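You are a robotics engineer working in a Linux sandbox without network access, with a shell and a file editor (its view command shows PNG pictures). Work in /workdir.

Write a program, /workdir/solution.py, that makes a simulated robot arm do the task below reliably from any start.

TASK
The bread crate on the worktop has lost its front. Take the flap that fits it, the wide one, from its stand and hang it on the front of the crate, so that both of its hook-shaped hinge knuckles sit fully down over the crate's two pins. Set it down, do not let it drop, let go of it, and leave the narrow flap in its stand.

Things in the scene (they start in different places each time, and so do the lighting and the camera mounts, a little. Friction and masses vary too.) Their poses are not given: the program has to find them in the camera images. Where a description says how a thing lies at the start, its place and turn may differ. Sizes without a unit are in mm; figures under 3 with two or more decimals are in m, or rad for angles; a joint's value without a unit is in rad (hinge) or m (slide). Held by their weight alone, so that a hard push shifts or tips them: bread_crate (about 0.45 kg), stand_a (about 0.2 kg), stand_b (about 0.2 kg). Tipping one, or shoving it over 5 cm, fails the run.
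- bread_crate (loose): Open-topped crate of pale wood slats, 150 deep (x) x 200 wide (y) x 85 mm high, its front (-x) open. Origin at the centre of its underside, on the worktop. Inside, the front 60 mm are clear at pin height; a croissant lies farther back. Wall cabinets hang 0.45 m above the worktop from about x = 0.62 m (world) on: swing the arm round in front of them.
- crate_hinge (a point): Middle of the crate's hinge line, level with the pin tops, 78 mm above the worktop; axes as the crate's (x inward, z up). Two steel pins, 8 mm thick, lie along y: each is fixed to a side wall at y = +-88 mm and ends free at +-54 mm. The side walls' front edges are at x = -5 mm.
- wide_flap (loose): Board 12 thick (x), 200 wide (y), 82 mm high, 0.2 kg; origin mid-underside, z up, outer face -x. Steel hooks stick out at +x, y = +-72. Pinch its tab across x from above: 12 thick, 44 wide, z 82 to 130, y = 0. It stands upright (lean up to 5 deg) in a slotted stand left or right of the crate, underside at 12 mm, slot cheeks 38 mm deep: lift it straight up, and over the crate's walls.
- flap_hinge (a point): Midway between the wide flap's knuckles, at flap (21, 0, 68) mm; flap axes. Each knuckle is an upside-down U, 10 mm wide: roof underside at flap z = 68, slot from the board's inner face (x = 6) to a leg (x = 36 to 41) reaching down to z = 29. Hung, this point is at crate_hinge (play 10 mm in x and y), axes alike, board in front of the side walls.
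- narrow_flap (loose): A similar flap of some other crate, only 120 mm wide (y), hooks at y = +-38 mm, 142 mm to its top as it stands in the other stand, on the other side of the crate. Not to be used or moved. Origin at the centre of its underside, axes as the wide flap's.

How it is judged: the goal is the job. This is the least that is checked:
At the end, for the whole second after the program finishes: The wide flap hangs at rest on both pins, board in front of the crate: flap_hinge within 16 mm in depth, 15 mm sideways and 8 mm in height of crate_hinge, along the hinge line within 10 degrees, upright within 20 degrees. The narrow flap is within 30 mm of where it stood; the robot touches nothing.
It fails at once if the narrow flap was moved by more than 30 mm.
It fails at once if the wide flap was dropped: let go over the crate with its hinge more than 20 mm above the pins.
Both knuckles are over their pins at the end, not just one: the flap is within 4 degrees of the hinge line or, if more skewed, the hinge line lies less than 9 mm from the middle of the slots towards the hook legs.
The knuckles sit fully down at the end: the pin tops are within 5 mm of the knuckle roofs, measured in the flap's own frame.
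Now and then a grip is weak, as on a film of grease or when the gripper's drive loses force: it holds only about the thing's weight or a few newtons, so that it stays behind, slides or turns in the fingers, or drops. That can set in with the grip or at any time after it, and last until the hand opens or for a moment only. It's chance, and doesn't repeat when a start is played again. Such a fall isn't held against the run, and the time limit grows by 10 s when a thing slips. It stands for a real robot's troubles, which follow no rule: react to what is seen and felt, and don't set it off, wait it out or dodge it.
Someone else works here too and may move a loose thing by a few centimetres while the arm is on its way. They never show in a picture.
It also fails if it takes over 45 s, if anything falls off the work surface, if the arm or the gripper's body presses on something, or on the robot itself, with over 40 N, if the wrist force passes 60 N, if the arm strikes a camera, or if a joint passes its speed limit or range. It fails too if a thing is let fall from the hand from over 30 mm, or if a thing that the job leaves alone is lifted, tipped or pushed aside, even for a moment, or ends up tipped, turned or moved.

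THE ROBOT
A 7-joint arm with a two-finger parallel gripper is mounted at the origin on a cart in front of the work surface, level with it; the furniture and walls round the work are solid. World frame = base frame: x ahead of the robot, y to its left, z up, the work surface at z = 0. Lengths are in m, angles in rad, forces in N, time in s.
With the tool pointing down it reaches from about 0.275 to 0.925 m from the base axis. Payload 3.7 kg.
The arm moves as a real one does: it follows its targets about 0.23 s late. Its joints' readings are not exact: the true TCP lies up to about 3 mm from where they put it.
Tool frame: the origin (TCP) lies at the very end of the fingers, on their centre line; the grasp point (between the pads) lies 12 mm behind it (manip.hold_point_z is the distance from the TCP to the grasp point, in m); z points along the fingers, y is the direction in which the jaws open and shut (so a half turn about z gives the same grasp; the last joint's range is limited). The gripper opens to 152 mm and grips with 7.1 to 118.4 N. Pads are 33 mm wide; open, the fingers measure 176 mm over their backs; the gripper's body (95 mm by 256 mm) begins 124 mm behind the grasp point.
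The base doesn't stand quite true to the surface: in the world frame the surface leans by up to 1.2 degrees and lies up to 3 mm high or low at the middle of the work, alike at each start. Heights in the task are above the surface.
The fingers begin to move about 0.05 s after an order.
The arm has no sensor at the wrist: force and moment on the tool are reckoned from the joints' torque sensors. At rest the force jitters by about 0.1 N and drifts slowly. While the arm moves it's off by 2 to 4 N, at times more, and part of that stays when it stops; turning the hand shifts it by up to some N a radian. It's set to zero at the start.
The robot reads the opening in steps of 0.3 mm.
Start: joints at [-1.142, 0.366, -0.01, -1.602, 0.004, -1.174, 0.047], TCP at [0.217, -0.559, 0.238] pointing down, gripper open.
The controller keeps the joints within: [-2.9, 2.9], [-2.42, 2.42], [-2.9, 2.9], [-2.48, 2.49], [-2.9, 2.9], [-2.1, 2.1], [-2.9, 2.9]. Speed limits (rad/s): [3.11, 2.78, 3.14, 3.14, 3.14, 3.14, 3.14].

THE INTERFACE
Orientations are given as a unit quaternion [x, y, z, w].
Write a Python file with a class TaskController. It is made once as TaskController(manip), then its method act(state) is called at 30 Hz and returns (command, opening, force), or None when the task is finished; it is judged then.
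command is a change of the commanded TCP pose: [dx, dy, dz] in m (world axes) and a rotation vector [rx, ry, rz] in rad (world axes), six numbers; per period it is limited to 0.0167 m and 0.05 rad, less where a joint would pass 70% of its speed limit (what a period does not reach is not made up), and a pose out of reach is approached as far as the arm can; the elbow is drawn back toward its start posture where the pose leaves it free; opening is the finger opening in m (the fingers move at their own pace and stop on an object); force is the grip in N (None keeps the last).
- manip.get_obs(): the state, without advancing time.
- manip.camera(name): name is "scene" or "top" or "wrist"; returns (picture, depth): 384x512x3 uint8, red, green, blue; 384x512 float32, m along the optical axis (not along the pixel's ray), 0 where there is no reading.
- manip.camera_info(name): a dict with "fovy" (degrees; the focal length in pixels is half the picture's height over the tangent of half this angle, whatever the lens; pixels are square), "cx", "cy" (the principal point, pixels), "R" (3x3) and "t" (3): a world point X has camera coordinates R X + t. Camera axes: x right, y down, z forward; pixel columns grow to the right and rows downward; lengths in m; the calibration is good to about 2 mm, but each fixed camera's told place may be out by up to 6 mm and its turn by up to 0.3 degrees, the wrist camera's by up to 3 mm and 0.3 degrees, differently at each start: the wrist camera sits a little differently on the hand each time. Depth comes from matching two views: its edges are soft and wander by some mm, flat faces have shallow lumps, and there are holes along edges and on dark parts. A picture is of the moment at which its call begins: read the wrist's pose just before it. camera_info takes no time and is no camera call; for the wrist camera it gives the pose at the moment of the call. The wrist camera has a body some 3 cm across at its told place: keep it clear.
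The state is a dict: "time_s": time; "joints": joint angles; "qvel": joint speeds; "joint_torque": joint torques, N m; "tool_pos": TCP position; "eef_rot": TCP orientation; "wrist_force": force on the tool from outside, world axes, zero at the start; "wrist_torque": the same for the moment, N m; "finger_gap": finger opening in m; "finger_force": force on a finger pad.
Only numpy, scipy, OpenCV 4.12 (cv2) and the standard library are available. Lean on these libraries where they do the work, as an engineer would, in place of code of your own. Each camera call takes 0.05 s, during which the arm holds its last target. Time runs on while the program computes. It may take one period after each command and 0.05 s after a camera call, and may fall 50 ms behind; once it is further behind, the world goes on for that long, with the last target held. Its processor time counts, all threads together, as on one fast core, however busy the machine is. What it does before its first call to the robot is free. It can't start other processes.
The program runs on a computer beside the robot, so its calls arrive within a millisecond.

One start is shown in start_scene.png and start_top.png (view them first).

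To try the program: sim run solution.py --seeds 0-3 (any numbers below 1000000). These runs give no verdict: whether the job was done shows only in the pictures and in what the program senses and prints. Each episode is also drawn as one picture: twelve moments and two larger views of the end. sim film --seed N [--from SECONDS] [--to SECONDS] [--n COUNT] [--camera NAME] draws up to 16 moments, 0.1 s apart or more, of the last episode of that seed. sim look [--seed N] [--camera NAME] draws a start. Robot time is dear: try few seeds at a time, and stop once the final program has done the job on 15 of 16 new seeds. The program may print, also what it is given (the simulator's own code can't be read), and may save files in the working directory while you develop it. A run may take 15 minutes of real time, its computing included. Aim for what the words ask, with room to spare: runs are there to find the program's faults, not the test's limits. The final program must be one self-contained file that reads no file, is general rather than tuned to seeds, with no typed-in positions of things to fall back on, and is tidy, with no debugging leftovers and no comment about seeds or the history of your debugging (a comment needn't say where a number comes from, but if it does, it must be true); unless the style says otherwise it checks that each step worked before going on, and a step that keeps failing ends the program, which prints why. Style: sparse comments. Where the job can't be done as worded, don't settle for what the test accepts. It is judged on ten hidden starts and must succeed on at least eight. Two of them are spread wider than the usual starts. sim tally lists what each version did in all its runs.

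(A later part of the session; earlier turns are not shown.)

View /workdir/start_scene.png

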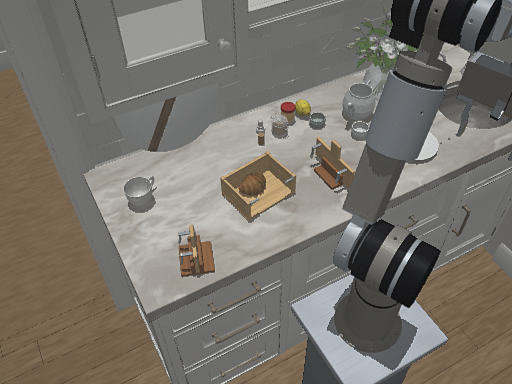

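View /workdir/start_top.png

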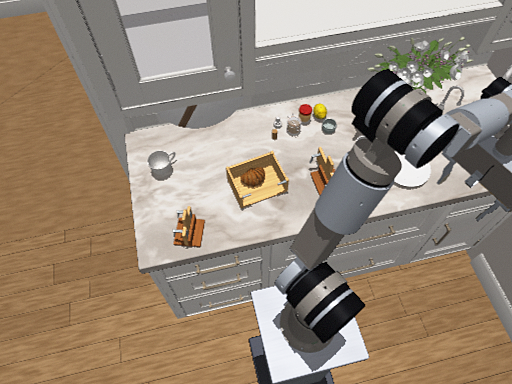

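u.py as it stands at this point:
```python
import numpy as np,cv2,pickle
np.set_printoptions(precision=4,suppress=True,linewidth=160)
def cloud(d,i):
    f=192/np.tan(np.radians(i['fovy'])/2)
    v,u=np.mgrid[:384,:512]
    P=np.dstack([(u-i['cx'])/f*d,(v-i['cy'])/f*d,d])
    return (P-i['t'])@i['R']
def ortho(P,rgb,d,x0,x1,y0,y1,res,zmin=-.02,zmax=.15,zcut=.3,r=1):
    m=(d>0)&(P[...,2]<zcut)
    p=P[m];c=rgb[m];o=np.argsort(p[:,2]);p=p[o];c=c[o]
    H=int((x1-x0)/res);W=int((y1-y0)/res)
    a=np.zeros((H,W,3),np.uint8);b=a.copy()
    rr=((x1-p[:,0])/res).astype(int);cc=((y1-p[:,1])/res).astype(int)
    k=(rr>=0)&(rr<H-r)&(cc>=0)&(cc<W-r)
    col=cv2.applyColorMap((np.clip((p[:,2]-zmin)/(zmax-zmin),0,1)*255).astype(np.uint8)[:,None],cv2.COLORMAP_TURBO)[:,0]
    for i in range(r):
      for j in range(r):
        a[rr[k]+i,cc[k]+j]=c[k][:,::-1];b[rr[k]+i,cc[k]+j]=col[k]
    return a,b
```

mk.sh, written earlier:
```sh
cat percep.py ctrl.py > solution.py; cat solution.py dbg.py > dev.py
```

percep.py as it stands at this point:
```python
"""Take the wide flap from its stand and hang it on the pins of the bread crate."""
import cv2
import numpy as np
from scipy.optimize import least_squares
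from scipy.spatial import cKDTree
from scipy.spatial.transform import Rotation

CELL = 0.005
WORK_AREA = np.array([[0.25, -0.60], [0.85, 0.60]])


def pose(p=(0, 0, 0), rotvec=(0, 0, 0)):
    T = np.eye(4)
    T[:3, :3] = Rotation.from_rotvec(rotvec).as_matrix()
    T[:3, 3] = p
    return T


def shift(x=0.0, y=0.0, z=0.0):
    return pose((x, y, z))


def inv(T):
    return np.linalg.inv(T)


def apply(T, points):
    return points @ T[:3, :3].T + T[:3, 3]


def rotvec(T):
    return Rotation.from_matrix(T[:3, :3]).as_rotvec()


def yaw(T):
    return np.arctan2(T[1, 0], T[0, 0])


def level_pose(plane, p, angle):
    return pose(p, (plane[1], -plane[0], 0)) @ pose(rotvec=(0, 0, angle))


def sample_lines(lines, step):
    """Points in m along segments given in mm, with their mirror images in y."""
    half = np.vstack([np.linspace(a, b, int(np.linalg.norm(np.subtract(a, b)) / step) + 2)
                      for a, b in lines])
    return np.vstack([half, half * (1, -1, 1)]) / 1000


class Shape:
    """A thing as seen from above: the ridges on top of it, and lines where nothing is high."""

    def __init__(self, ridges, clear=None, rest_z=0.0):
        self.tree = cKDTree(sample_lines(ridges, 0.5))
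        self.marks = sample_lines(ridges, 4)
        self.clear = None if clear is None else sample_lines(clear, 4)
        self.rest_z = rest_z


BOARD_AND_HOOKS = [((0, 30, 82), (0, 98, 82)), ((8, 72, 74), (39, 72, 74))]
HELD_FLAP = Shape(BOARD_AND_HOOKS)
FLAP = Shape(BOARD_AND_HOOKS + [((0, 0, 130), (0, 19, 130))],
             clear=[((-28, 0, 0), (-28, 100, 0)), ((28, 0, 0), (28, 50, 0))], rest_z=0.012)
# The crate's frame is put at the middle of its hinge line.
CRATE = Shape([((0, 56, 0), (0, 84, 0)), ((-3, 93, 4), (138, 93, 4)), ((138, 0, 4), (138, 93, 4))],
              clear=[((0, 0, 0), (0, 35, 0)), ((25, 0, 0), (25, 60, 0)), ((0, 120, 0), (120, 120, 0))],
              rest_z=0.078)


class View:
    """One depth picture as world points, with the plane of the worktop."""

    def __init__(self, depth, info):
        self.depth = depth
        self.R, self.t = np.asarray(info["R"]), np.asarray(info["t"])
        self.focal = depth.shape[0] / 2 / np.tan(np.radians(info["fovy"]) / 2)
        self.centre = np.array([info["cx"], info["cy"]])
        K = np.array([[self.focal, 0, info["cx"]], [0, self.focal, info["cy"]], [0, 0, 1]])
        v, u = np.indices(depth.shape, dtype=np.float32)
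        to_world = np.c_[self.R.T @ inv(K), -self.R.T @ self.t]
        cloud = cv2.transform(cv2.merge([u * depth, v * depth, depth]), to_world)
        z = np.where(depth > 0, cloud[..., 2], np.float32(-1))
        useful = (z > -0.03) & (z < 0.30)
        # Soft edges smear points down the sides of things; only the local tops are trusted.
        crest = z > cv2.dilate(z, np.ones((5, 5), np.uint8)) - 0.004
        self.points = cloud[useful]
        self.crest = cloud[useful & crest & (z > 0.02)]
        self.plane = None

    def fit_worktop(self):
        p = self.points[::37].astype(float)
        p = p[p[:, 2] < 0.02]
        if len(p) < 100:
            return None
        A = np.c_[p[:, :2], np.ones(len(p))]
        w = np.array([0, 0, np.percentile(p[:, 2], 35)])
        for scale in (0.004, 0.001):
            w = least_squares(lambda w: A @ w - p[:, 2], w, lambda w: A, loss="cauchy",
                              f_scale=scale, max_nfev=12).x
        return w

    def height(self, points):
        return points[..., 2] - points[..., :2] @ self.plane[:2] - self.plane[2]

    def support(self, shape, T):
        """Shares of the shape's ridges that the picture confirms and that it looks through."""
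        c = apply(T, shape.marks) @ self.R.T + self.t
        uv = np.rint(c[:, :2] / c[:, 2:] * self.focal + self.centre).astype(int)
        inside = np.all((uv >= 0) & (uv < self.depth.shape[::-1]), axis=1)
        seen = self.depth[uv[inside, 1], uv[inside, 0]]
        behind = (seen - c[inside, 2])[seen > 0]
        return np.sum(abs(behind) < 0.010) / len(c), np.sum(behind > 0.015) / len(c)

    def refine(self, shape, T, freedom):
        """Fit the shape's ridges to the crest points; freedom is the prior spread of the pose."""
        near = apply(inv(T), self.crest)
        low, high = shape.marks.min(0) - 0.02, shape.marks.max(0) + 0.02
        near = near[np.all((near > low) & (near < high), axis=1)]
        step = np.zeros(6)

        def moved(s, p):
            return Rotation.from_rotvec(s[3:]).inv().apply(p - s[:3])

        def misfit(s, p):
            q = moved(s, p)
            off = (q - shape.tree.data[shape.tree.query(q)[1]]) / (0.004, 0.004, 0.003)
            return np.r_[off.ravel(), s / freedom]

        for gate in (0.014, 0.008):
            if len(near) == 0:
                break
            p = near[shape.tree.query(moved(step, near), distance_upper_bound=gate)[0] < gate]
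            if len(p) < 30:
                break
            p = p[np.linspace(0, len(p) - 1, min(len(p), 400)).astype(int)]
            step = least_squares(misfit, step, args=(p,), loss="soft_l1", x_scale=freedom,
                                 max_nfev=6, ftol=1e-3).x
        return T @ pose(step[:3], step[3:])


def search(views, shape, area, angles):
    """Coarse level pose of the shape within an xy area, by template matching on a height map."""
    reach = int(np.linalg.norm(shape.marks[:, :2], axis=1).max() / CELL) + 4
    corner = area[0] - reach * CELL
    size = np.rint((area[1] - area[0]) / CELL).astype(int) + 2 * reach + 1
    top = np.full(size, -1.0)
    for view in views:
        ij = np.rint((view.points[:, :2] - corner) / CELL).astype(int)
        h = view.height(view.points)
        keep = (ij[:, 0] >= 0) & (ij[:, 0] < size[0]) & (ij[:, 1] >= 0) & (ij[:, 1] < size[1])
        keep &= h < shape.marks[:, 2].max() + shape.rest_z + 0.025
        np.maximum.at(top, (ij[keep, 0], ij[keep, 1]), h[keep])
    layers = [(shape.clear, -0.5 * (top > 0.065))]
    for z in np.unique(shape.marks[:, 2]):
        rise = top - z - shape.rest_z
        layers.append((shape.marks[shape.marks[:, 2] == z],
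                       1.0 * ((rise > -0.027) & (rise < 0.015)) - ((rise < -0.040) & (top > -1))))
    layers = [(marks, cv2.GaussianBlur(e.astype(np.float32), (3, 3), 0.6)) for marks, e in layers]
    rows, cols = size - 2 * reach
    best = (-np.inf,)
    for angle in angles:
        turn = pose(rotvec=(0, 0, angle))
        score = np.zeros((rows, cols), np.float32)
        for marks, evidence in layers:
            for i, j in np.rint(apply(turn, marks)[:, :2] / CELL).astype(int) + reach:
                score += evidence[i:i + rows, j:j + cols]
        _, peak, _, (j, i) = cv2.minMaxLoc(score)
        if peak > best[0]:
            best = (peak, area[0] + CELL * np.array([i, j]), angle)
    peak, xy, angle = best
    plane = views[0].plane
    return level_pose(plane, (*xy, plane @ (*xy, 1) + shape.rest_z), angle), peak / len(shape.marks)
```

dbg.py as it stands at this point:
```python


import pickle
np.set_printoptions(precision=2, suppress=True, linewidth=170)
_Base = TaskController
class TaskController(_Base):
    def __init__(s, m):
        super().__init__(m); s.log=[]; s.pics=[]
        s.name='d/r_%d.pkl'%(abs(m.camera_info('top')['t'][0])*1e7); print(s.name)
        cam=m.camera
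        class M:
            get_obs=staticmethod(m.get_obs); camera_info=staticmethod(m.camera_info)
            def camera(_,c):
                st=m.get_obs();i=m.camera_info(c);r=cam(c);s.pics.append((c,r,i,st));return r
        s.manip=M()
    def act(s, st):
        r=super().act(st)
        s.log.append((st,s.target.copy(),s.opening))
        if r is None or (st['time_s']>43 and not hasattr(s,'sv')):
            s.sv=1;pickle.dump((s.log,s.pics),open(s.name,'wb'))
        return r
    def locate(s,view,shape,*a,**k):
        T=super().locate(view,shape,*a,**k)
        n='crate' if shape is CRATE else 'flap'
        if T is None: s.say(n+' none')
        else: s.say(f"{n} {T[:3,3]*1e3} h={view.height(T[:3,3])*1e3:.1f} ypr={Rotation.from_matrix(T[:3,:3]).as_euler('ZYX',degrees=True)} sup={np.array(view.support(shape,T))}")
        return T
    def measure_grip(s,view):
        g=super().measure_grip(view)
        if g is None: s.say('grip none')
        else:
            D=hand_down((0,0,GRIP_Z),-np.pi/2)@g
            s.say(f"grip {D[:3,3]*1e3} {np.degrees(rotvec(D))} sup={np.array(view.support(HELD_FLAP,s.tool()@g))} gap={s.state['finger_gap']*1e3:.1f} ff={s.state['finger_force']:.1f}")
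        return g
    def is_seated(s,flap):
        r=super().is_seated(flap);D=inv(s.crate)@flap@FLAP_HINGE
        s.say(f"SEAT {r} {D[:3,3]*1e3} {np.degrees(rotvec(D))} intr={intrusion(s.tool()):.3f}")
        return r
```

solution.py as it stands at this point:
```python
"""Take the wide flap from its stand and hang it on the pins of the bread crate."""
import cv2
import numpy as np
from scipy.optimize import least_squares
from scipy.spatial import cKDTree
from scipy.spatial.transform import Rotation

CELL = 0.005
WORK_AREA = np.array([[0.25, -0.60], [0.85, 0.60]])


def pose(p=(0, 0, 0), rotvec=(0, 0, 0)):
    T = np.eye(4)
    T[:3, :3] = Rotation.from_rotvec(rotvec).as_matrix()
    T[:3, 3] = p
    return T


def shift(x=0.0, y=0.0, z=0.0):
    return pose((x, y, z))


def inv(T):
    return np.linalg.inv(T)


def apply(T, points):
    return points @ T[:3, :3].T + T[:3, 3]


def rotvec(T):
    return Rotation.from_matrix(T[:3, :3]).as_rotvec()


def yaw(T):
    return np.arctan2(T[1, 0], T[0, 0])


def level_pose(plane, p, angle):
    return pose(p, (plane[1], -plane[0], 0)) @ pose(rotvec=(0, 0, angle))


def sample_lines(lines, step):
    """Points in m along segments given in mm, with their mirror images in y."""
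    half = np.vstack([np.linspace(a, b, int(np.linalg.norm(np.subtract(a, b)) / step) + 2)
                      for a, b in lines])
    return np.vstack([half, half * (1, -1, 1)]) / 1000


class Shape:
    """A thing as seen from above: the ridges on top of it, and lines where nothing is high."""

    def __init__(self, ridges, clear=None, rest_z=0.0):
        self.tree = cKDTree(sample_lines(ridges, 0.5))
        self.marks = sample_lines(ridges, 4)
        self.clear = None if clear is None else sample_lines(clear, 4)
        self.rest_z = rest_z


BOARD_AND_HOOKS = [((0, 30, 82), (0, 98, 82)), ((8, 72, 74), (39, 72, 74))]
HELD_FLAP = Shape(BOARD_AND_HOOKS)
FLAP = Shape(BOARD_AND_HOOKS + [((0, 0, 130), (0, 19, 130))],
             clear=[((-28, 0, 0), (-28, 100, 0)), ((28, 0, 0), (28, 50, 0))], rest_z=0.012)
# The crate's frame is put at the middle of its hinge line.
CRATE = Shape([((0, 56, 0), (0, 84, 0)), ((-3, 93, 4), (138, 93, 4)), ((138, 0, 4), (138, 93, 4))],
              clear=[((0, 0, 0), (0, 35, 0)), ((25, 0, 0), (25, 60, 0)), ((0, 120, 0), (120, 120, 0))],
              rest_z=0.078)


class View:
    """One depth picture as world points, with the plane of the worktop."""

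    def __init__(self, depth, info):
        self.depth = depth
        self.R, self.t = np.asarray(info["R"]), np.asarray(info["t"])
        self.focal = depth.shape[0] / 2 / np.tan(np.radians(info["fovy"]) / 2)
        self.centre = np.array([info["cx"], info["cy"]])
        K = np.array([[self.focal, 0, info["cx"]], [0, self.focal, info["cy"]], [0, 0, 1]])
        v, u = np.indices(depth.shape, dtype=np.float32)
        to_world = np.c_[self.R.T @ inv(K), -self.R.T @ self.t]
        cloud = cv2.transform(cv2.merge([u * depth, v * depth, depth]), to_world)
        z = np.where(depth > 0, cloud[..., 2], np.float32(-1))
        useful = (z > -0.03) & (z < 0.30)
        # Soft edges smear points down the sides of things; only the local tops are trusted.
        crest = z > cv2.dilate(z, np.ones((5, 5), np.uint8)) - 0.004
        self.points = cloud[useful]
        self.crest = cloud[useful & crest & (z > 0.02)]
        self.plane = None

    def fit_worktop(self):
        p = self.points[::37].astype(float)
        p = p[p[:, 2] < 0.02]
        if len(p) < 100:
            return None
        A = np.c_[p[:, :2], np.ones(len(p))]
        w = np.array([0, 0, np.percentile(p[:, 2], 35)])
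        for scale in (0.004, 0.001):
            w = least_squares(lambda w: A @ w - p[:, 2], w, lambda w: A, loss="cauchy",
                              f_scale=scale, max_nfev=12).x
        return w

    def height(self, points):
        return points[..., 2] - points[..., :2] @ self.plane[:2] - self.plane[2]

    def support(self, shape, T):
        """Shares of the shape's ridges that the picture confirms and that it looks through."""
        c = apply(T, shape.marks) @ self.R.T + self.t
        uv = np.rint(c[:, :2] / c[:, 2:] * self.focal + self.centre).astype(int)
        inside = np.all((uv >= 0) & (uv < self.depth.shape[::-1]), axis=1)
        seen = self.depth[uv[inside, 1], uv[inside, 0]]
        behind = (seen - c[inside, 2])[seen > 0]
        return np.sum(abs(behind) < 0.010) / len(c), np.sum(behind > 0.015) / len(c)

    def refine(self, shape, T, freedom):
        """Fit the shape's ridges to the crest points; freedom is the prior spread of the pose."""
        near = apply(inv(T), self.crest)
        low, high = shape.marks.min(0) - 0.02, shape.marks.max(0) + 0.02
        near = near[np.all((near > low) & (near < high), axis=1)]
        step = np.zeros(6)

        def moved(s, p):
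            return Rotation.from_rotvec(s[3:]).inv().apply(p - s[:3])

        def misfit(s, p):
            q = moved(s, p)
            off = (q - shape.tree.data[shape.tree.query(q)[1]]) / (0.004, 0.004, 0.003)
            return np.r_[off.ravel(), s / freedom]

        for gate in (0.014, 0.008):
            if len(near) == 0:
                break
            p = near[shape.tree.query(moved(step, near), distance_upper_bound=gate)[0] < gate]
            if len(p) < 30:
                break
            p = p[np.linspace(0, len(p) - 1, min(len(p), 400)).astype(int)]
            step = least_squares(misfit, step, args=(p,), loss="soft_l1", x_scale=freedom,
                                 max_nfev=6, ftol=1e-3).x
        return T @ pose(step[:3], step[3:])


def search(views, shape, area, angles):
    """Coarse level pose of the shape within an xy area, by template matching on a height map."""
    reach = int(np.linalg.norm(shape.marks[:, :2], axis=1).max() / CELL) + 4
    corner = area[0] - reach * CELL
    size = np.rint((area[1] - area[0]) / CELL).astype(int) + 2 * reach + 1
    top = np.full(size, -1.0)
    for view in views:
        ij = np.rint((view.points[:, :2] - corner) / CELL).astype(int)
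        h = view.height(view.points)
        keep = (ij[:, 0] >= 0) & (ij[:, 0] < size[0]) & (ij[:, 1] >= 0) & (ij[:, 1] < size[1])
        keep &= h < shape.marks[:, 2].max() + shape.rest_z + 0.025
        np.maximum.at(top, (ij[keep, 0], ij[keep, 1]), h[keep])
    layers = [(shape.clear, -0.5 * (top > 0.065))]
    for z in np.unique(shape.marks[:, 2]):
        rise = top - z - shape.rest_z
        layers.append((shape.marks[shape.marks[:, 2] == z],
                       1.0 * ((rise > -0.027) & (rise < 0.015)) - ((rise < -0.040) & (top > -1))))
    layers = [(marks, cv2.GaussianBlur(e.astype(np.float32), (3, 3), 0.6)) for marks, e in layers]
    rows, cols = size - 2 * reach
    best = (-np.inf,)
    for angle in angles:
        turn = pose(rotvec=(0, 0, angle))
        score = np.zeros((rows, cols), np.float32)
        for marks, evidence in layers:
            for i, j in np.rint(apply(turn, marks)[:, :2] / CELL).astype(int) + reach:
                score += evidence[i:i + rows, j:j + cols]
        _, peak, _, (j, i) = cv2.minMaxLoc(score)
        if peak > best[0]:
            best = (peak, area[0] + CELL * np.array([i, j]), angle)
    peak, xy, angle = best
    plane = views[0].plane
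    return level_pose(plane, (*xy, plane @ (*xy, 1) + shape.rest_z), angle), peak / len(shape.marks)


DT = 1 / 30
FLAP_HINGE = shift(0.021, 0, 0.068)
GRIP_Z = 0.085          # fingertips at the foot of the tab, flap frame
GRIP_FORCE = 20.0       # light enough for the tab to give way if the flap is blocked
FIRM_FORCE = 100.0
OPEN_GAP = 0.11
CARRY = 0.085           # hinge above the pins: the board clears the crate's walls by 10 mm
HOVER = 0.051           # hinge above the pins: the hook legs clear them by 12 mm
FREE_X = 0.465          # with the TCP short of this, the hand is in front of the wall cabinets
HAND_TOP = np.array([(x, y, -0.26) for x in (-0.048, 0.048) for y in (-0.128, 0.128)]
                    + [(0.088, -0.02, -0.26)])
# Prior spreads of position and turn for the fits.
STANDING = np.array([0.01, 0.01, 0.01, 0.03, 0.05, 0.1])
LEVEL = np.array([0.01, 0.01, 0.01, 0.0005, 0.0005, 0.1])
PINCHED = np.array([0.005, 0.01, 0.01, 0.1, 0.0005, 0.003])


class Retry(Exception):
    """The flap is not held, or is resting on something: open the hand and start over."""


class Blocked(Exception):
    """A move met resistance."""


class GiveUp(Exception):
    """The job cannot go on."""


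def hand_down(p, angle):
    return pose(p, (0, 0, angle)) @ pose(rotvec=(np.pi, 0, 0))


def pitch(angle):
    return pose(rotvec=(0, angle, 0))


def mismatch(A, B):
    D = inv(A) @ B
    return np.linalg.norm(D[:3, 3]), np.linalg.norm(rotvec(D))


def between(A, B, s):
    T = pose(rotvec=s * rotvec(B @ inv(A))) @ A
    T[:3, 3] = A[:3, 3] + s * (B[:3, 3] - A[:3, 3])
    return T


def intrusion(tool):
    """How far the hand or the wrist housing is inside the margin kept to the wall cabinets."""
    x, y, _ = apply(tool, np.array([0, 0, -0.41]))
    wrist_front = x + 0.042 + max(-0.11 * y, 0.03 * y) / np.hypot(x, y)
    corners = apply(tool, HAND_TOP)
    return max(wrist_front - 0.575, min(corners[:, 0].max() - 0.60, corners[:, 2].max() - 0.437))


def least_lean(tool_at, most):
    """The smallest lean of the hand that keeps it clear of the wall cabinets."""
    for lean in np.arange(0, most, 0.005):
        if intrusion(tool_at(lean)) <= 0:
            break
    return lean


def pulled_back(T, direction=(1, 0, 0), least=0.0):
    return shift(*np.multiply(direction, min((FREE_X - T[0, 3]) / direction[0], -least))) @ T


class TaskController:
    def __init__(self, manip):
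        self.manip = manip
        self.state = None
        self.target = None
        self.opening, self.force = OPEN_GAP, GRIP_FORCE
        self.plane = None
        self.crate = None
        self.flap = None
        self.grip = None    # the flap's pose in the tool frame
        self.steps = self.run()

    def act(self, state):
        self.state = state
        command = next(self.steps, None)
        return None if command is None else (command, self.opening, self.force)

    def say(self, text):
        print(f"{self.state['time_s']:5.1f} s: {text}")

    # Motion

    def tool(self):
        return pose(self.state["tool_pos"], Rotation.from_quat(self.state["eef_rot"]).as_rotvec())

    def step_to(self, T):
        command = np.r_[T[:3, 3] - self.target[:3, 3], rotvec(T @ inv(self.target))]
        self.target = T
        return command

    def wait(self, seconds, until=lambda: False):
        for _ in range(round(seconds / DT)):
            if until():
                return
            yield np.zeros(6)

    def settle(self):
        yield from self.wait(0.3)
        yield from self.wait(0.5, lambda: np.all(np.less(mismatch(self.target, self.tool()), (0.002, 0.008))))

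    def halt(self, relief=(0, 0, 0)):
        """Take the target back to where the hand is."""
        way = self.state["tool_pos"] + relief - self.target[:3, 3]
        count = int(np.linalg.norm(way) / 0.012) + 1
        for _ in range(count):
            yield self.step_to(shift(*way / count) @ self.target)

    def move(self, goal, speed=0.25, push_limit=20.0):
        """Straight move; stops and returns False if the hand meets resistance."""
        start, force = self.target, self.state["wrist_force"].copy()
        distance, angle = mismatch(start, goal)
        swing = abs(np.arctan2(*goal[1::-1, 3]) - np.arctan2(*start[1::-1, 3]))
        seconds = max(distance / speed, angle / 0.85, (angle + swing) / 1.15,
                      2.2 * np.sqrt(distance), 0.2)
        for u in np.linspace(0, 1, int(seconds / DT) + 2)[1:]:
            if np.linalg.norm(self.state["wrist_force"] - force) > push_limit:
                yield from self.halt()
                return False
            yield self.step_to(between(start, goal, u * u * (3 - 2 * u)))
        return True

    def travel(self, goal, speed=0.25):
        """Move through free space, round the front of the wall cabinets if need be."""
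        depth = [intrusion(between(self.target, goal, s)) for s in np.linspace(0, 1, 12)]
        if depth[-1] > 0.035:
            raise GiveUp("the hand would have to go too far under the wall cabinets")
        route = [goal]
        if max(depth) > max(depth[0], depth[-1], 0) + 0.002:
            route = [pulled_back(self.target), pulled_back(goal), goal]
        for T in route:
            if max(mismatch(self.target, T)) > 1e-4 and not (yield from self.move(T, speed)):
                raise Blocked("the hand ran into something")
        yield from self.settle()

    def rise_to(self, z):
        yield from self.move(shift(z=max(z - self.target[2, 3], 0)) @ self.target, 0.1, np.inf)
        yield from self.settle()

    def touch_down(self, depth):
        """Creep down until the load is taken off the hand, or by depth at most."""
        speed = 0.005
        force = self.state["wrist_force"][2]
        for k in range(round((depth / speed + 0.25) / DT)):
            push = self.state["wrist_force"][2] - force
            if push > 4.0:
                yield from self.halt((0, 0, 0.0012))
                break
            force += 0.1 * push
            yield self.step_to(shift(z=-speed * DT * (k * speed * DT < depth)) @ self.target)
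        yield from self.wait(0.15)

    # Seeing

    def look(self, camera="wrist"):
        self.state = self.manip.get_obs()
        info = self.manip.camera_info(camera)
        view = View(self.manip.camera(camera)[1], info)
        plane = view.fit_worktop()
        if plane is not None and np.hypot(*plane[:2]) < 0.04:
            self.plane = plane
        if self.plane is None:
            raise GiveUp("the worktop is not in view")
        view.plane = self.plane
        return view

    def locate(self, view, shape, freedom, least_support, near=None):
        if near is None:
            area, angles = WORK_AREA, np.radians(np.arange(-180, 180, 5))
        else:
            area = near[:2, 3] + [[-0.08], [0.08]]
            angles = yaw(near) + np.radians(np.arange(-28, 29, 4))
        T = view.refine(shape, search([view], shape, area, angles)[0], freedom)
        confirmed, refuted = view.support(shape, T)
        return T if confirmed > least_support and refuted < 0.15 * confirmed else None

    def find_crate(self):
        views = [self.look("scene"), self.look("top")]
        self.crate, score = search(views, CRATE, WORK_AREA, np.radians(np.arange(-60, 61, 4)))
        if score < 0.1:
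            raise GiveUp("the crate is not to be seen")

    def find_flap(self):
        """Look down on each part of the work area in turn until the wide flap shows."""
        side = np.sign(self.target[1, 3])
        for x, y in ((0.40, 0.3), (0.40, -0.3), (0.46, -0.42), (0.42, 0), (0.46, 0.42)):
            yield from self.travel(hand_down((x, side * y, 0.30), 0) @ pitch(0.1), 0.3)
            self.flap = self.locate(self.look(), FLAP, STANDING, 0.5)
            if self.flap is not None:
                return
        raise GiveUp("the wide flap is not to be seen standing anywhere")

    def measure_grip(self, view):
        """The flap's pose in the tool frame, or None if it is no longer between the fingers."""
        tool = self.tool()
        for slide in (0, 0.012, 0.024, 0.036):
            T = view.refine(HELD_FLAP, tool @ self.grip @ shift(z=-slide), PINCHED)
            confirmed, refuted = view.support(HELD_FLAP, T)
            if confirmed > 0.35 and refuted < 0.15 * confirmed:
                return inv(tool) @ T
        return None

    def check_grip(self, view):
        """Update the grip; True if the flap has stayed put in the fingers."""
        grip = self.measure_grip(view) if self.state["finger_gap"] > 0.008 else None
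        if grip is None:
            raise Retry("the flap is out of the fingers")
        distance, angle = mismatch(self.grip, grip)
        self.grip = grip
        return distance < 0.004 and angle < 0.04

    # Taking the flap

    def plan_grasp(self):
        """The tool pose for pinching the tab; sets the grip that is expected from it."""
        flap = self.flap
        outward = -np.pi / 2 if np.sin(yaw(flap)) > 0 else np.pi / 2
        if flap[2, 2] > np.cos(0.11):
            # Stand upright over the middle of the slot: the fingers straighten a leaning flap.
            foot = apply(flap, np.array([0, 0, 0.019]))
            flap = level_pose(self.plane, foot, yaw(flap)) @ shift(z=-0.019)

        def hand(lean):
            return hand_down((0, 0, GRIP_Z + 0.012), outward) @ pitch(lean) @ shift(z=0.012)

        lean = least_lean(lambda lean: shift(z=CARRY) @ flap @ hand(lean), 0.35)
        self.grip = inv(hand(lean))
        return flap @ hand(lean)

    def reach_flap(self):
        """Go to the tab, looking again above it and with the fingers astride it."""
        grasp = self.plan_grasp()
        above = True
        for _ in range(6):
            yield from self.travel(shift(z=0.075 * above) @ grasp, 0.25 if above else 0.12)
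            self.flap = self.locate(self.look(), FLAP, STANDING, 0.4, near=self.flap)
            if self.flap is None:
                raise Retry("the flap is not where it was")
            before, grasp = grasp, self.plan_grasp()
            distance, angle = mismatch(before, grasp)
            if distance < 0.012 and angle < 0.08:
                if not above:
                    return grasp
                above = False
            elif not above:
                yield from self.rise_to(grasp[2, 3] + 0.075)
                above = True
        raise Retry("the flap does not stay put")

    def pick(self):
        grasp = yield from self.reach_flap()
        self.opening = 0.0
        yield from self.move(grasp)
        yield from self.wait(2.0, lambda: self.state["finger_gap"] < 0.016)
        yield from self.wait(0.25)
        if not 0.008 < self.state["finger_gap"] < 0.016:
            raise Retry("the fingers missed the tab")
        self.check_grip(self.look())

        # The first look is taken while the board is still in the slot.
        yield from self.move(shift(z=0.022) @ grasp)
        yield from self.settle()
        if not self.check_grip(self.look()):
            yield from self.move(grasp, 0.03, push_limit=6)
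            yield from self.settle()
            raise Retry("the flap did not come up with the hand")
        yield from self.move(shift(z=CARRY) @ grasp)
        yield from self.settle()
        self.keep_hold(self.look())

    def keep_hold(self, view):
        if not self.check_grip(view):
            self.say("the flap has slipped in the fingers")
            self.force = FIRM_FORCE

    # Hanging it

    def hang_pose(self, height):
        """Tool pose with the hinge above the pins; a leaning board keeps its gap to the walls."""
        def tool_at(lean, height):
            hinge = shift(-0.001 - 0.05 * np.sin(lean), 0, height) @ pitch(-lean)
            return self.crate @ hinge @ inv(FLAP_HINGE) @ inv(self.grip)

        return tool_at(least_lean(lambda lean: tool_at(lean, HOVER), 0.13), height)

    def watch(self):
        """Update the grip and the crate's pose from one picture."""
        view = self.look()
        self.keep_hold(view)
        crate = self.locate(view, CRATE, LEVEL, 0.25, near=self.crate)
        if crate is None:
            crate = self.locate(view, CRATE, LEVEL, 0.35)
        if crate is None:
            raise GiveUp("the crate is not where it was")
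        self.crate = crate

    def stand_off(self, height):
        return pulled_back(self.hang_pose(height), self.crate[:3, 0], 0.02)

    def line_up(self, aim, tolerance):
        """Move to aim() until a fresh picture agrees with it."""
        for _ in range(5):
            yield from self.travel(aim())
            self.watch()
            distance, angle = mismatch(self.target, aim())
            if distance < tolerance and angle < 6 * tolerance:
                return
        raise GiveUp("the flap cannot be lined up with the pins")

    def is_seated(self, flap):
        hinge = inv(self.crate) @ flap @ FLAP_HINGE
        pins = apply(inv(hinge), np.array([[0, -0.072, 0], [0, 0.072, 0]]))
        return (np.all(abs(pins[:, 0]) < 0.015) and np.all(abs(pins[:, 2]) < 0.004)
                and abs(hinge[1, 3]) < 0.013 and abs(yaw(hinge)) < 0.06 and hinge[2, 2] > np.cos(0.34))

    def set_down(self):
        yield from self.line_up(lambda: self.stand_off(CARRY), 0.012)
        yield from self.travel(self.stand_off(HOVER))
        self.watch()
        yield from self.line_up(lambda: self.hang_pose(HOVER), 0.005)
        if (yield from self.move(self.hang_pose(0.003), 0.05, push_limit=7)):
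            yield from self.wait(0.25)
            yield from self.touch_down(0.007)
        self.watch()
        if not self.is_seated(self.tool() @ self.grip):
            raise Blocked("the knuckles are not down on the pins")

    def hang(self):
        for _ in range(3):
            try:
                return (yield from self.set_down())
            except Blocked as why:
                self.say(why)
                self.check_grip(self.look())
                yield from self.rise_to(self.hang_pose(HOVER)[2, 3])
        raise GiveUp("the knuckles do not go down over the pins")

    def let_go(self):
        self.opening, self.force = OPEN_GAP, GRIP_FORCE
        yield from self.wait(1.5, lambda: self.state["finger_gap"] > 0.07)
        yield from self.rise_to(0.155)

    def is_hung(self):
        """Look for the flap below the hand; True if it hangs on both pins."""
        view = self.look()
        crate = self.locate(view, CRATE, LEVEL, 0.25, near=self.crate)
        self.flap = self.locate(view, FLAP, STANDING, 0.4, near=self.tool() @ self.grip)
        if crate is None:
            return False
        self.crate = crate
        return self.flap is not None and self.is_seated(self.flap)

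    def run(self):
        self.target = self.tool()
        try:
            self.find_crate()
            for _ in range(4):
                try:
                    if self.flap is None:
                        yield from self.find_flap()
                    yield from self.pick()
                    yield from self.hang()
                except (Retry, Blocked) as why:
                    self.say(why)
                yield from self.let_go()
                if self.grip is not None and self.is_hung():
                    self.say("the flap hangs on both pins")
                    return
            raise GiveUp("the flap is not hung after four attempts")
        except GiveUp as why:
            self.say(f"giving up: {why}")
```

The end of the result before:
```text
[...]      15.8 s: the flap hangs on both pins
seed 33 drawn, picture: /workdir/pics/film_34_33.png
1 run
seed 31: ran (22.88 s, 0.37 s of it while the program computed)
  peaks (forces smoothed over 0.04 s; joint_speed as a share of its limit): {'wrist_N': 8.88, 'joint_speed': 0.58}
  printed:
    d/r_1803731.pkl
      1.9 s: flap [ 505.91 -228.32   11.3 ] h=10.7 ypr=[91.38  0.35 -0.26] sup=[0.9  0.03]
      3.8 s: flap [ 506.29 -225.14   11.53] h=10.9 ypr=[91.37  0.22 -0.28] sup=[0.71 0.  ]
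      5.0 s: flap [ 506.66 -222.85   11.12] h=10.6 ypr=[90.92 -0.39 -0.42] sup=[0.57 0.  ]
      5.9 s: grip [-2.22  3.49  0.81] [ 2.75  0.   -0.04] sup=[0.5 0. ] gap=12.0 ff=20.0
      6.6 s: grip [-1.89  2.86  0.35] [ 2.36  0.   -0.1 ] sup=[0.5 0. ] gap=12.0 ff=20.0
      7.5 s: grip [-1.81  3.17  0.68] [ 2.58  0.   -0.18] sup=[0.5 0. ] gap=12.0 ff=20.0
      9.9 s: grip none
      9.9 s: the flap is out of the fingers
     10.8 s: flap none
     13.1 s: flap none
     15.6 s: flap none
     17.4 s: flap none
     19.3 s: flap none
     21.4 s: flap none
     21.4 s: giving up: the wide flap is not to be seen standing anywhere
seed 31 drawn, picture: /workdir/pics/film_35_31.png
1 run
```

```bash
cd /workdir; python3 -c "
from u import *
log,p=pickle.load(open('d/r_1672476.pkl','rb'))
for st,T,o in log:
    if o==0 and st['finger_gap']<.0125 and st['finger_force']<24: print('%.2f'%st['time_s'],st['finger_force'],st['finger_gap'],st['wrist_force'])
"; sed -n '/^seed 30: /,/^seed 31/p' o.txt | grep grip
```

View /workdir/pics/film_35_31.png

```text
8.01 12.20426693558693 0.012013000000000001 [-1.4966  2.0919 -0.8254]
8.04 8.884907215833664 0.012013000000000001 [-1.9417  1.8663 -0.6108]
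8.07 8.243574500083923 0.012013000000000001 [-1.6131  1.2948 -0.3402]
8.16 8.06013286113739 0.012013000000000001 [-2.3169  1.0287  0.2006]
8.19 8.056856542825699 0.012013000000000001 [-2.0606  0.8428  0.532 ]
8.22 8.054216355085373 0.012013000000000001 [-2.3554  0.7203  0.5678]
8.26 8.054467141628265 0.012013000000000001 [-2.2874 -0.1595 -0.3671]
8.29 8.054264634847641 0.012013000000000001 [-2.5983 -0.0679 -0.6188]
      8.1 s: grip [ 1.05  0.13 -0.21] [-0.12 -0.   -0.  ] sup=[0.5 0. ] gap=12.0 ff=8.2
      8.8 s: grip [ 1.07  0.26 -0.85] [-0.01 -0.   -0.01] sup=[0.5 0. ] gap=12.0 ff=25.0
      9.7 s: grip [ 0.99  0.62 -0.62] [ 0.28 -0.   -0.02] sup=[0.5 0. ] gap=12.0 ff=25.0
     11.8 s: grip [ 1.15  0.42 -0.71] [ 0.1  -0.   -0.01] sup=[0.5 0. ] gap=12.0 ff=25.0
     12.7 s: grip [ 0.94  0.42 -0.75] [ 0.06 -0.    0.01] sup=[0.5 0. ] gap=12.0 ff=25.0
     15.1 s: grip [ 1.13  0.46 -0.75] [ 0.11 -0.   -0.01] sup=[0.5 0. ] gap=12.0 ff=25.0
```

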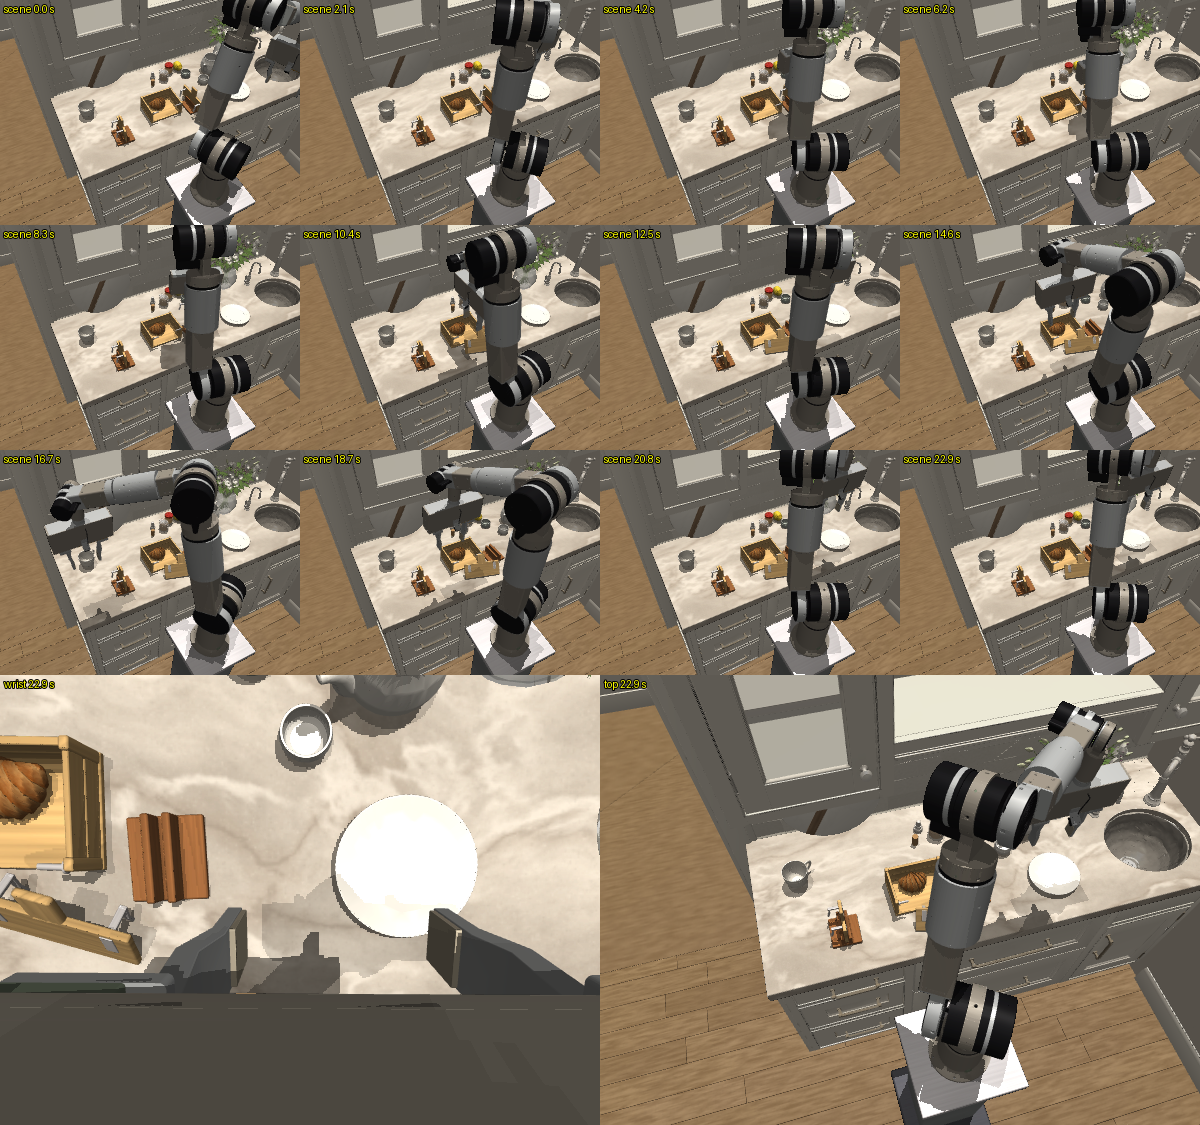

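```bash
cd /workdir; python3 - <<'E'
def rep(a,b):
    global s
    assert a in s,a
    s=s.replace(a,b)
def sec(a,b,new):
    global s
    i=s.index(a);j=s.index(b,i) if b else len(s)
    s=s[:i]+new+s[j:]
s=open('percep.py').read()
rep("# The crate's frame is put","""# A fallen flap comes to rest on its hook legs; this frame is level, on its foot edge.
TIPPED_FLAP = Shape([((48, 0, 67), (48, 98, 67)), ((78, 0, 104), (78, 19, 104)), ((16, 0, 38), (16, 98, 38))],
                    clear=[((-15, 0, 0), (-15, 100, 0)), ((80, 40, 0), (80, 100, 0))])
TIPPED = pose(rotvec=(0, np.arctan2(29, 35), 0)) @ shift(-0.006)
# The crate's frame is put""")
open('percep.py','w').write(s)
s=open('ctrl.py').read()
sec("def between","def intrusion",'''def between(A, B, s):
    """Pose part of the way from A to B, never turning the hand round through the back."""
    turn = np.array([0, 0, yaw(B) - yaw(A)])
    T = pose(rotvec=s * turn) @ pose(rotvec=s * rotvec(pose(rotvec=-turn) @ B @ inv(A))) @ A
    T[:3, 3] = A[:3, 3] + s * (B[:3, 3] - A[:3, 3])
    return T


''')
sec("    for lean in np.arange(0, most","def pulled_back",'''    return min(np.arange(0, most, 0.005), key=lambda lean: max(intrusion(tool_at(lean)), 0))


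''')
rep('''        swing = abs(''','''        angle = max(angle, abs(yaw(goal) - yaw(start)))
        swing = abs(''')
rep('''        command = next(self.steps, None)
''','''        if self.holding and state["finger_force"] < 0.6 * GRIP_FORCE:
            self.force = FIRM_FORCE
        command = next(self.steps, None)
''')
rep("        self.steps = self.run()","        self.holding = False\n        self.steps = self.run()")
rep("        self.opening, self.force = OPEN_GAP, GRIP_FORCE\n        yield","        self.opening, self.force, self.holding = OPEN_GAP, GRIP_FORCE, False\n        yield")
sec("    def locate","    def find_crate",'''    def locate_crate(self, view):
        for near, least_support in ((self.crate, 0.25), (None, 0.35)):
            T = view.refine(CRATE, search([view], CRATE, near)[0], LEVEL)
            if view.shows(CRATE, T, least_support):
                return T
        return None

    def locate_flap(self, view, near=None):
        for shape, attitude in ((FLAP, np.eye(4)), (TIPPED_FLAP, TIPPED)):
            T = view.refine(FLAP, search([view], shape, near)[0] @ attitude, STANDING)
            if view.shows(FLAP, T, 0.5 if near is None else 0.4):
                return T
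        return None

''')
rep("search(views, CRATE, WORK_AREA, np.radians(np.arange(-60, 61, 4)))","search(views, CRATE)")
sec("        side = np.sign(self.target[1, 3])","    def measure_grip",'''        here = np.clip(self.target[1, 3], -0.3, 0.3)
        spots = [(0.40, here), (0.40, 0.3), (0.40, -0.3), (0.46, -0.42), (0.40, 0), (0.46, 0.42)]
        for x, y in dict.fromkeys(spots):
            yield from self.travel(hand_down((x, y, 0.30), 0) @ pitch(0.1), 0.3)
            self.flap = self.locate_flap(self.look())
            if self.flap is not None:
                return
        raise GiveUp("the wide flap is nowhere to be seen in a pose in which it can be taken")

''')
rep('''            confirmed, refuted = view.support(HELD_FLAP, T)
            if confirmed > 0.35 and refuted < 0.15 * confirmed:
''','''            if view.shows(HELD_FLAP, T, 0.35):
''')
rep("self.locate(self.look(), FLAP, STANDING, 0.4, near=self.flap)","self.locate_flap(self.look(), near=self.flap)")
rep('''        crate = self.locate(view, CRATE, LEVEL, 0.25, near=self.crate)
        if crate is None:
            crate = self.locate(view, CRATE, LEVEL, 0.35)
''','''        crate = self.locate_crate(view)
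''')
sec("        view = self.look()\n        crate = self.locate(view, CRATE","    def run(",'''        view = self.look()
        self.flap = self.locate_flap(view, near=self.tool() @ self.grip)
        crate = self.locate_crate(view)
        if crate is None or self.flap is None:
            return False
        self.crate = crate
        return self.is_seated(self.flap)

''')
rep("        outward = -np.pi / 2 if np.sin(yaw(flap)) > 0 else np.pi / 2\n","")
rep("hand_down((0, 0, GRIP_Z + 0.012), outward)","hand_down((0, 0, GRIP_Z + 0.012), jaw_turn(flap))")
rep("def pitch(angle)",'''def jaw_turn(flap):
    """Of the two ways to pinch the tab, the one that suits the last joint's range."""
    return -np.pi / 2 if -0.6 < yaw(flap) < 2.9 else np.pi / 2


def pitch(angle)''')
sec("    def pick(self)","        self.opening = 0.0",'''    def stand_up(self):
        """Swing a tipped flap upright about its foot edge, one finger pushing the top of the tab."""
        def finger_at(tilt, clearance=0.0):
            foot = level_pose(self.plane, apply(self.flap, np.array([0.006, 0, 0])), yaw(self.flap))
            depth = np.interp(tilt, (0, 0.45), (0.130 - GRIP_Z, 0.015))
            gap = depth * np.tan(tilt) + 0.012 / np.cos(tilt) + 0.02 + 2 * clearance
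            p = (0.130 * np.sin(tilt) + clearance - gap / 2, 0, 0.130 * np.cos(tilt) - depth)
            return foot @ hand_down(p, jaw_turn(self.flap)), gap

        self.say("the flap has tipped over; standing it up")
        yield from self.travel(shift(z=0.07) @ finger_at(np.arccos(self.flap[2, 2]), 0.012)[0])
        self.flap = self.locate_flap(self.look(), near=self.flap)
        if self.flap is None:
            raise Retry("the flap is not where it was")
        start = np.arccos(self.flap[2, 2])
        beside, self.opening = finger_at(start, 0.012)
        yield from self.travel(beside, 0.06)
        for k in np.linspace(0, 1, 60):
            T, self.opening = finger_at(start * min(1.2 * (1 - k), 1), 0.012 * max(1 - 6 * k, 0))
            yield self.step_to(T)
        yield from self.wait(0.2)
        self.flap = level_pose(self.plane, apply(self.flap, np.array([0.006, 0, 0])),
                               yaw(self.flap)) @ shift(-0.006)
        self.grip = inv(hand_down((0, 0, GRIP_Z), jaw_turn(self.flap)))
        return self.flap @ inv(self.grip)

    def pick(self):
        tipped = self.flap[2, 0] < -0.4
        grasp = yield from (self.stand_up() if tipped else self.reach_flap())
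''')
rep('''        self.check_grip(self.look())

        # The first''','''        self.holding = True
        self.check_grip(self.look())

        # The first''')
rep("        if not self.check_grip(self.look()):\n            yield from self.move(grasp, 0.03","        if not self.check_grip(self.look()) or self.state[\"finger_force\"] < 0.6 * GRIP_FORCE:\n            yield from self.move(grasp, 0.03")
rep("the flap did not come up with the hand","the grip is too weak to lift the flap")
open('ctrl.py','w').write(s)

s=open('percep.py').read()
rep('''def search(views, shape, area, angles):
    """Coarse level pose of the shape within an xy area, by template matching on a height map."""
''','''def search(views, shape, near=None):
    """Coarse level pose of the shape and its score, by template matching on a height map."""
    if near is None:
        area, angles = WORK_AREA, np.radians(np.arange(-shape.turn_range, shape.turn_range, 4))
    else:
        area = near[:2, 3] + [[-0.08], [0.08]]
        angles = yaw(near) + np.radians(np.arange(-28, 29, 4))
''')
rep("clear=None, rest_z=0.0):","clear=None, rest_z=0.0, turn_range=180):")
rep("        self.rest_z = rest_z\n","        self.rest_z, self.turn_range = rest_z, turn_range\n")
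rep("rest_z=0.078)","rest_z=0.078, turn_range=60)")
rep('''    def refine(''','''    def shows(self, shape, T, least_support):
        confirmed, refuted = self.support(shape, T)
        return confirmed > least_support and refuted < 0.15 * confirmed

    def refine(''')
open('percep.py','w').write(s)
s=open('dbg.py').read()
sec("    def locate(","    def measure_grip",'''    def rep(s,n,shape,view,T):
        if T is None: s.say(n+' none')
        else: s.say(f"{n} {T[:3,3]*1e3} h={view.height(T[:3,3])*1e3:.1f} ypr={Rotation.from_matrix(T[:3,:3]).as_euler('ZYX',degrees=True)} sup={np.array(view.support(shape,T))}")
        return T
    def locate_crate(s,view): return s.rep('crate',CRATE,view,super().locate_crate(view))
    def locate_flap(s,view,near=None): return s.rep('flap',FLAP,view,super().locate_flap(view,near))
''')
open('dbg.py','w').write(s)
E
sh mk.sh
cat > t2.py <<'E'
from solution import *
import pickle,glob,sys
np.set_printoptions(precision=2,suppress=True,linewidth=160)
c=TaskController(None)
for f in sys.argv[1:] or sorted(glob.glob('d/r_*')):
    log,pics=pickle.load(open(f,'rb'));print(f)
    for n,(rgb,d),i,st in pics:
        if n!='wrist' or st['tool_pos'][2]<.25: continue
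        v=View(d,i);v.plane=v.fit_worktop()
        for sh,at in ((FLAP,np.eye(4)),(TIPPED_FLAP,TIPPED)):
            T0,sc=search([v],sh);T=v.refine(FLAP,T0@at,STANDING)
            print('  ',st['tool_pos'],'%.2f'%sc,T[:3,3]*1e3,Rotation.from_matrix(T[:3,:3]).as_euler('ZYX',degrees=True),np.array(v.support(FLAP,T)),v.shows(FLAP,T,.5))
E
python3 t2.py
```

```text
d/r_1667005.pkl
   [ 0.42 -0.33  0.27] 0.26 [614.49  -0.24   1.54] [168.56   0.81  -0.33] [0.29 0.09] False
Traceback (most recent call last):
  File "/workdir/t2.py", line 11, in <module>
    T0,sc=search([v],sh);T=v.refine(FLAP,T0@at,STANDING)
          ~~~~~~^^^^^^^^
  File "/workdir/solution.py", line 179, in search
    score += evidence[i:i + rows, j:j + cols]
ValueError: operands could not be broadcast together with shapes (121,241) (121,0) (121,241)
```

```bash
cd /workdir; sed -i 's/reach = int(np.linalg.norm(shape.marks\[:, :2\], axis=1).max() \/ CELL) + 4/reach = int(np.linalg.norm(np.vstack([shape.marks, shape.clear])[:, :2], axis=1).max() \/ CELL) + 2/' percep.py; sh mk.sh; python3 t2.py
```

```text
d/r_1667005.pkl
   [ 0.42 -0.33  0.27] 0.26 [614.49  -0.24   1.54] [168.56   0.81  -0.33] [0.29 0.09] False
   [ 0.42 -0.33  0.27] 0.52 [585.05 -26.26  -3.91] [-45.41   9.51   9.86] [0.38 0.25] False
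   [0.42 0.23 0.27] 0.94 [488.27 315.34  16.69] [70.8  -0.12 -0.2 ] [0.94 0.  ] True
   [0.42 0.23 0.27] 0.47 [551.96 -12.74  10.95] [71.74 23.54  0.06] [0.31 0.56] False
d/r_1672476.pkl
   [ 0.42 -0.33  0.27] 0.28 [610.95  19.49   0.47] [-177.78    1.34   -0.38] [0.28 0.1 ] False
   [ 0.42 -0.33  0.27] 0.64 [579.13 -24.06  -2.39] [-24.21  17.82  15.06] [0.34 0.21] False
   [0.42 0.23 0.27] 0.95 [481.51 353.81  14.2 ] [63.52 -1.51 -0.35] [0.96 0.  ] True
   [0.42 0.23 0.27] 0.43 [530.91 -31.76  -8.  ] [-27.55  36.42  24.35] [0.16 0.15] False
d/r_1717523.pkl
   [ 0.42 -0.32  0.27] 0.93 [ 469.54 -367.01    8.1 ] [111.65   0.55  -0.26] [0.99 0.  ] True
   [ 0.42 -0.32  0.27] 0.54 [627.11   1.24 -17.1 ] [-60.29  13.4   -1.35] [0.32 0.1 ] False
d/r_1736444.pkl
   [ 0.42 -0.38  0.27] 0.29 [603.06 -41.06  -0.93] [-178.49    0.99   -0.05] [0.29 0.09] False
   [ 0.42 -0.38  0.27] 0.57 [580.33 -76.29  -3.46] [-26.63   6.31  15.74] [0.29 0.21] False
   [0.42 0.17 0.27] 0.94 [455.83 336.68  14.16] [89.51 -1.11 -0.43] [0.96 0.  ] True
   [0.42 0.17 0.27] 0.43 [560.   -59.59  -4.27] [-23.71  14.28   9.59] [0.21 0.37] False
d/r_1768481.pkl
   [ 0.42 -0.34  0.27] 0.20 [ 660.83 -162.08   -4.04] [78.25 -4.09  3.04] [0.28 0.12] False
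   [ 0.42 -0.34  0.27] 0.41 [611.62 -73.29  -9.15] [-34.25  37.15 -20.93] [0.06 0.22] False
   [0.42 0.22 0.27] 0.83 [409.84 267.27  14.68] [75.99  0.69  0.05] [0.88 0.01] True
   [0.42 0.22 0.27] 0.49 [360.96 246.85  -2.53] [64.25 38.86 -6.51] [0.22 0.21] False
d/r_1773517.pkl
   [ 0.4 -0.3  0.3] 0.97 [ 513.21 -224.93   10.5 ] [83.84 -0.52 -0.2 ] [0.97 0.01] True
   [ 0.4 -0.3  0.3] 0.41 [550.15  19.58   6.18] [-91.83  40.23   0.26] [0.16 0.53] False
d/r_1776958.pkl
   [ 0.42 -0.36  0.27] 0.30 [594.15   3.42  -1.99] [-169.54    4.38   -0.33] [0.26 0.06] False
   [ 0.42 -0.36  0.27] 0.43 [520.41 -75.17 -21.4 ] [-21.26  30.57 -23.36] [0.35 0.19] False
   [0.42 0.2  0.27] 0.92 [472.92 183.99  11.47] [94.6   0.19 -0.14] [0.94 0.01] True
   [0.42 0.2  0.27] 0.50 [511.66 -54.42  -5.12] [34.2  32.85 12.44] [0.13 0.59] False
d/r_1791840.pkl
   [ 0.42 -0.36  0.27] 0.91 [ 523.97 -344.02    7.  ] [107.23  -1.04  -0.59] [0.96 0.01] True
   [ 0.42 -0.36  0.27] 0.69 [606.34 -69.32  -6.9 ] [-32.02  13.61  11.57] [0.4  0.25] False
d/r_1803731.pkl
   [ 0.4 -0.3  0.3] 0.91 [ 507.33 -228.28   11.31] [91.5   0.35 -0.22] [0.96 0.01] True
   [ 0.4 -0.3  0.3] 0.52 [685.28 -35.86  19.1 ] [178.56  40.25  -0.33] [0.57 0.28] False
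   [ 0.4 -0.3  0.3] 0.30 [644.99  22.93   1.64] [177.55   6.32  -1.01] [0.34 0.06] False
   [ 0.4 -0.3  0.3] 0.98 [390.51 -88.37   3.1 ] [-15.66  34.38   0.34] [0.96 0.01] True
   [0.4 0.3 0.3] 0.27 [620.32 -15.4    0.86] [178.98  -4.64  -6.05] [0.34 0.06] False
   [0.4 0.3 0.3] 0.57 [535.92  -3.76   0.68] [112.32  17.98  -4.61] [0.29 0.63] False
   [0.46 0.42 0.3 ] 0.23 [458.14 235.26  16.77] [89.76  1.58  0.31] [0.34 0.16] False
   [0.46 0.42 0.3 ] 0.37 [464.81 299.61   9.36] [-87.69  39.7    0.48] [0.06 0.26] False
   [0.42 0.   0.3 ] 0.38 [615.73 -68.25   3.47] [179.05  -9.78   0.68] [0.59 0.4 ] False
   [0.42 0.   0.3 ] 0.86 [386.42 -90.01   5.7 ] [-15.98  35.12  -0.19] [0.91 0.01] True
   [ 0.46 -0.42  0.3 ] 0.32 [503.83 -32.37  38.11] [178.4   30.44  -0.5 ] [0.22 0.03] False
   [ 0.46 -0.42  0.3 ] 0.81 [389.85 -89.12   4.77] [-16.25  36.4    0.29] [0.68 0.  ] True
d/r_1808381.pkl
   [ 0.42 -0.24  0.27] 0.31 [566.85 121.62   0.77] [-178.82    6.48   -0.73] [0.29 0.06] False
   [ 0.42 -0.24  0.27] 0.44 [530.37 101.9  -14.58] [-48.61  16.69  -1.88] [0.32 0.09] False
   [0.42 0.32 0.27] 0.94 [446.72 300.29  14.62] [82.56  0.49 -0.32] [0.96 0.01] True
   [0.42 0.32 0.27] 0.44 [471.34  45.17  -8.45] [37.1  37.66 22.64] [0.29 0.38] False
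d/r_1830023.pkl
   [ 0.42 -0.31  0.27] 0.34 [634.62  39.02  -0.92] [173.48   6.75  -0.56] [0.32 0.04] False
   [ 0.42 -0.31  0.27] 0.49 [564.72 -59.79  -6.42] [ 20.26  24.03 -14.17] [0.21 0.56] False
   [0.42 0.25 0.27] 0.95 [456.28 169.84  12.04] [54.76  0.08 -0.17] [0.96 0.01] True
   [0.42 0.25 0.27] 0.49 [497.56 218.81   5.32] [-123.91   40.07    0.14] [0.03 0.65] False
   [0.42 0.25 0.27] 0.95 [455.7  170.18  12.05] [54.56  0.02 -0.09] [0.94 0.01] True
   [0.42 0.25 0.27] 0.53 [517.28 -14.16   0.72] [60.43 33.87 14.09] [0.29 0.43] False
d/r_1838333.pkl
   [ 0.42 -0.37  0.27] 0.25 [ 357.7  -237.27    9.09] [63.14  0.64  0.15] [0.21 0.  ] False
   [ 0.42 -0.37  0.27] 0.44 [ 629.84 -133.61   14.76] [-98.71  39.78  -0.96] [0.25 0.28] False
   [0.42 0.19 0.27] 0.78 [469.8  318.22  13.25] [108.88  -0.44  -0.35] [0.76 0.  ] True
   [0.42 0.19 0.27] 0.44 [622.66 -35.31  15.62] [99.51 38.84  0.8 ] [0.22 0.29] False
d/r_1860499.pkl
   [ 0.4 -0.3  0.3] 0.80 [ 425.13 -427.41    5.84] [77.56 -0.79 -0.47] [0.9 0. ] True
   [ 0.4 -0.3  0.3] 0.46 [ 415.49 -361.76   -6.  ] [-99.38  39.39   0.53] [0.09 0.25] False
d/r_1902137.pkl
   [ 0.42 -0.36  0.27] 0.22 [ 679.12 -186.23   -1.73] [84.84 -1.87 -0.3 ] [0.26 0.12] False
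   [ 0.42 -0.36  0.27] 0.53 [666.1  -68.61  -1.51] [-25.21   0.16  16.95] [0.32 0.01] False
   [0.42 0.2  0.27] 0.74 [415.65 341.97  13.67] [69.35 -1.88 -0.34] [0.72 0.01] True
   [0.42 0.2  0.27] 0.38 [442.29 413.56   7.78] [-174.78   -3.75  -20.95] [0.19 0.72] False
d/r_1907832.pkl
   [ 0.42 -0.34  0.27] 0.93 [ 546.9  -273.71    6.27] [69.94 -0.24  0.06] [0.97 0.  ] True
   [ 0.42 -0.34  0.27] 0.42 [602.63 -64.81 -10.52] [-3.42 39.29  0.36] [0.09 0.37] False
d/r_1908511.pkl
   [ 0.42 -0.38  0.27] 0.31 [ 358.46 -245.82    9.46] [67.4   0.5   0.68] [0.31 0.  ] False
   [ 0.42 -0.38  0.27] 0.47 [ 595.36 -101.44   -1.45] [-9.48 36.67 -9.15] [0.07 0.38] False
   [0.42 0.18 0.27] 0.94 [508.68 394.99  13.79] [86.36 -1.39 -0.36] [0.96 0.01] True
   [0.42 0.18 0.27] 0.46 [595.61 -94.13  -6.38] [-3.02 36.72 -1.25] [0.19 0.07] False
```

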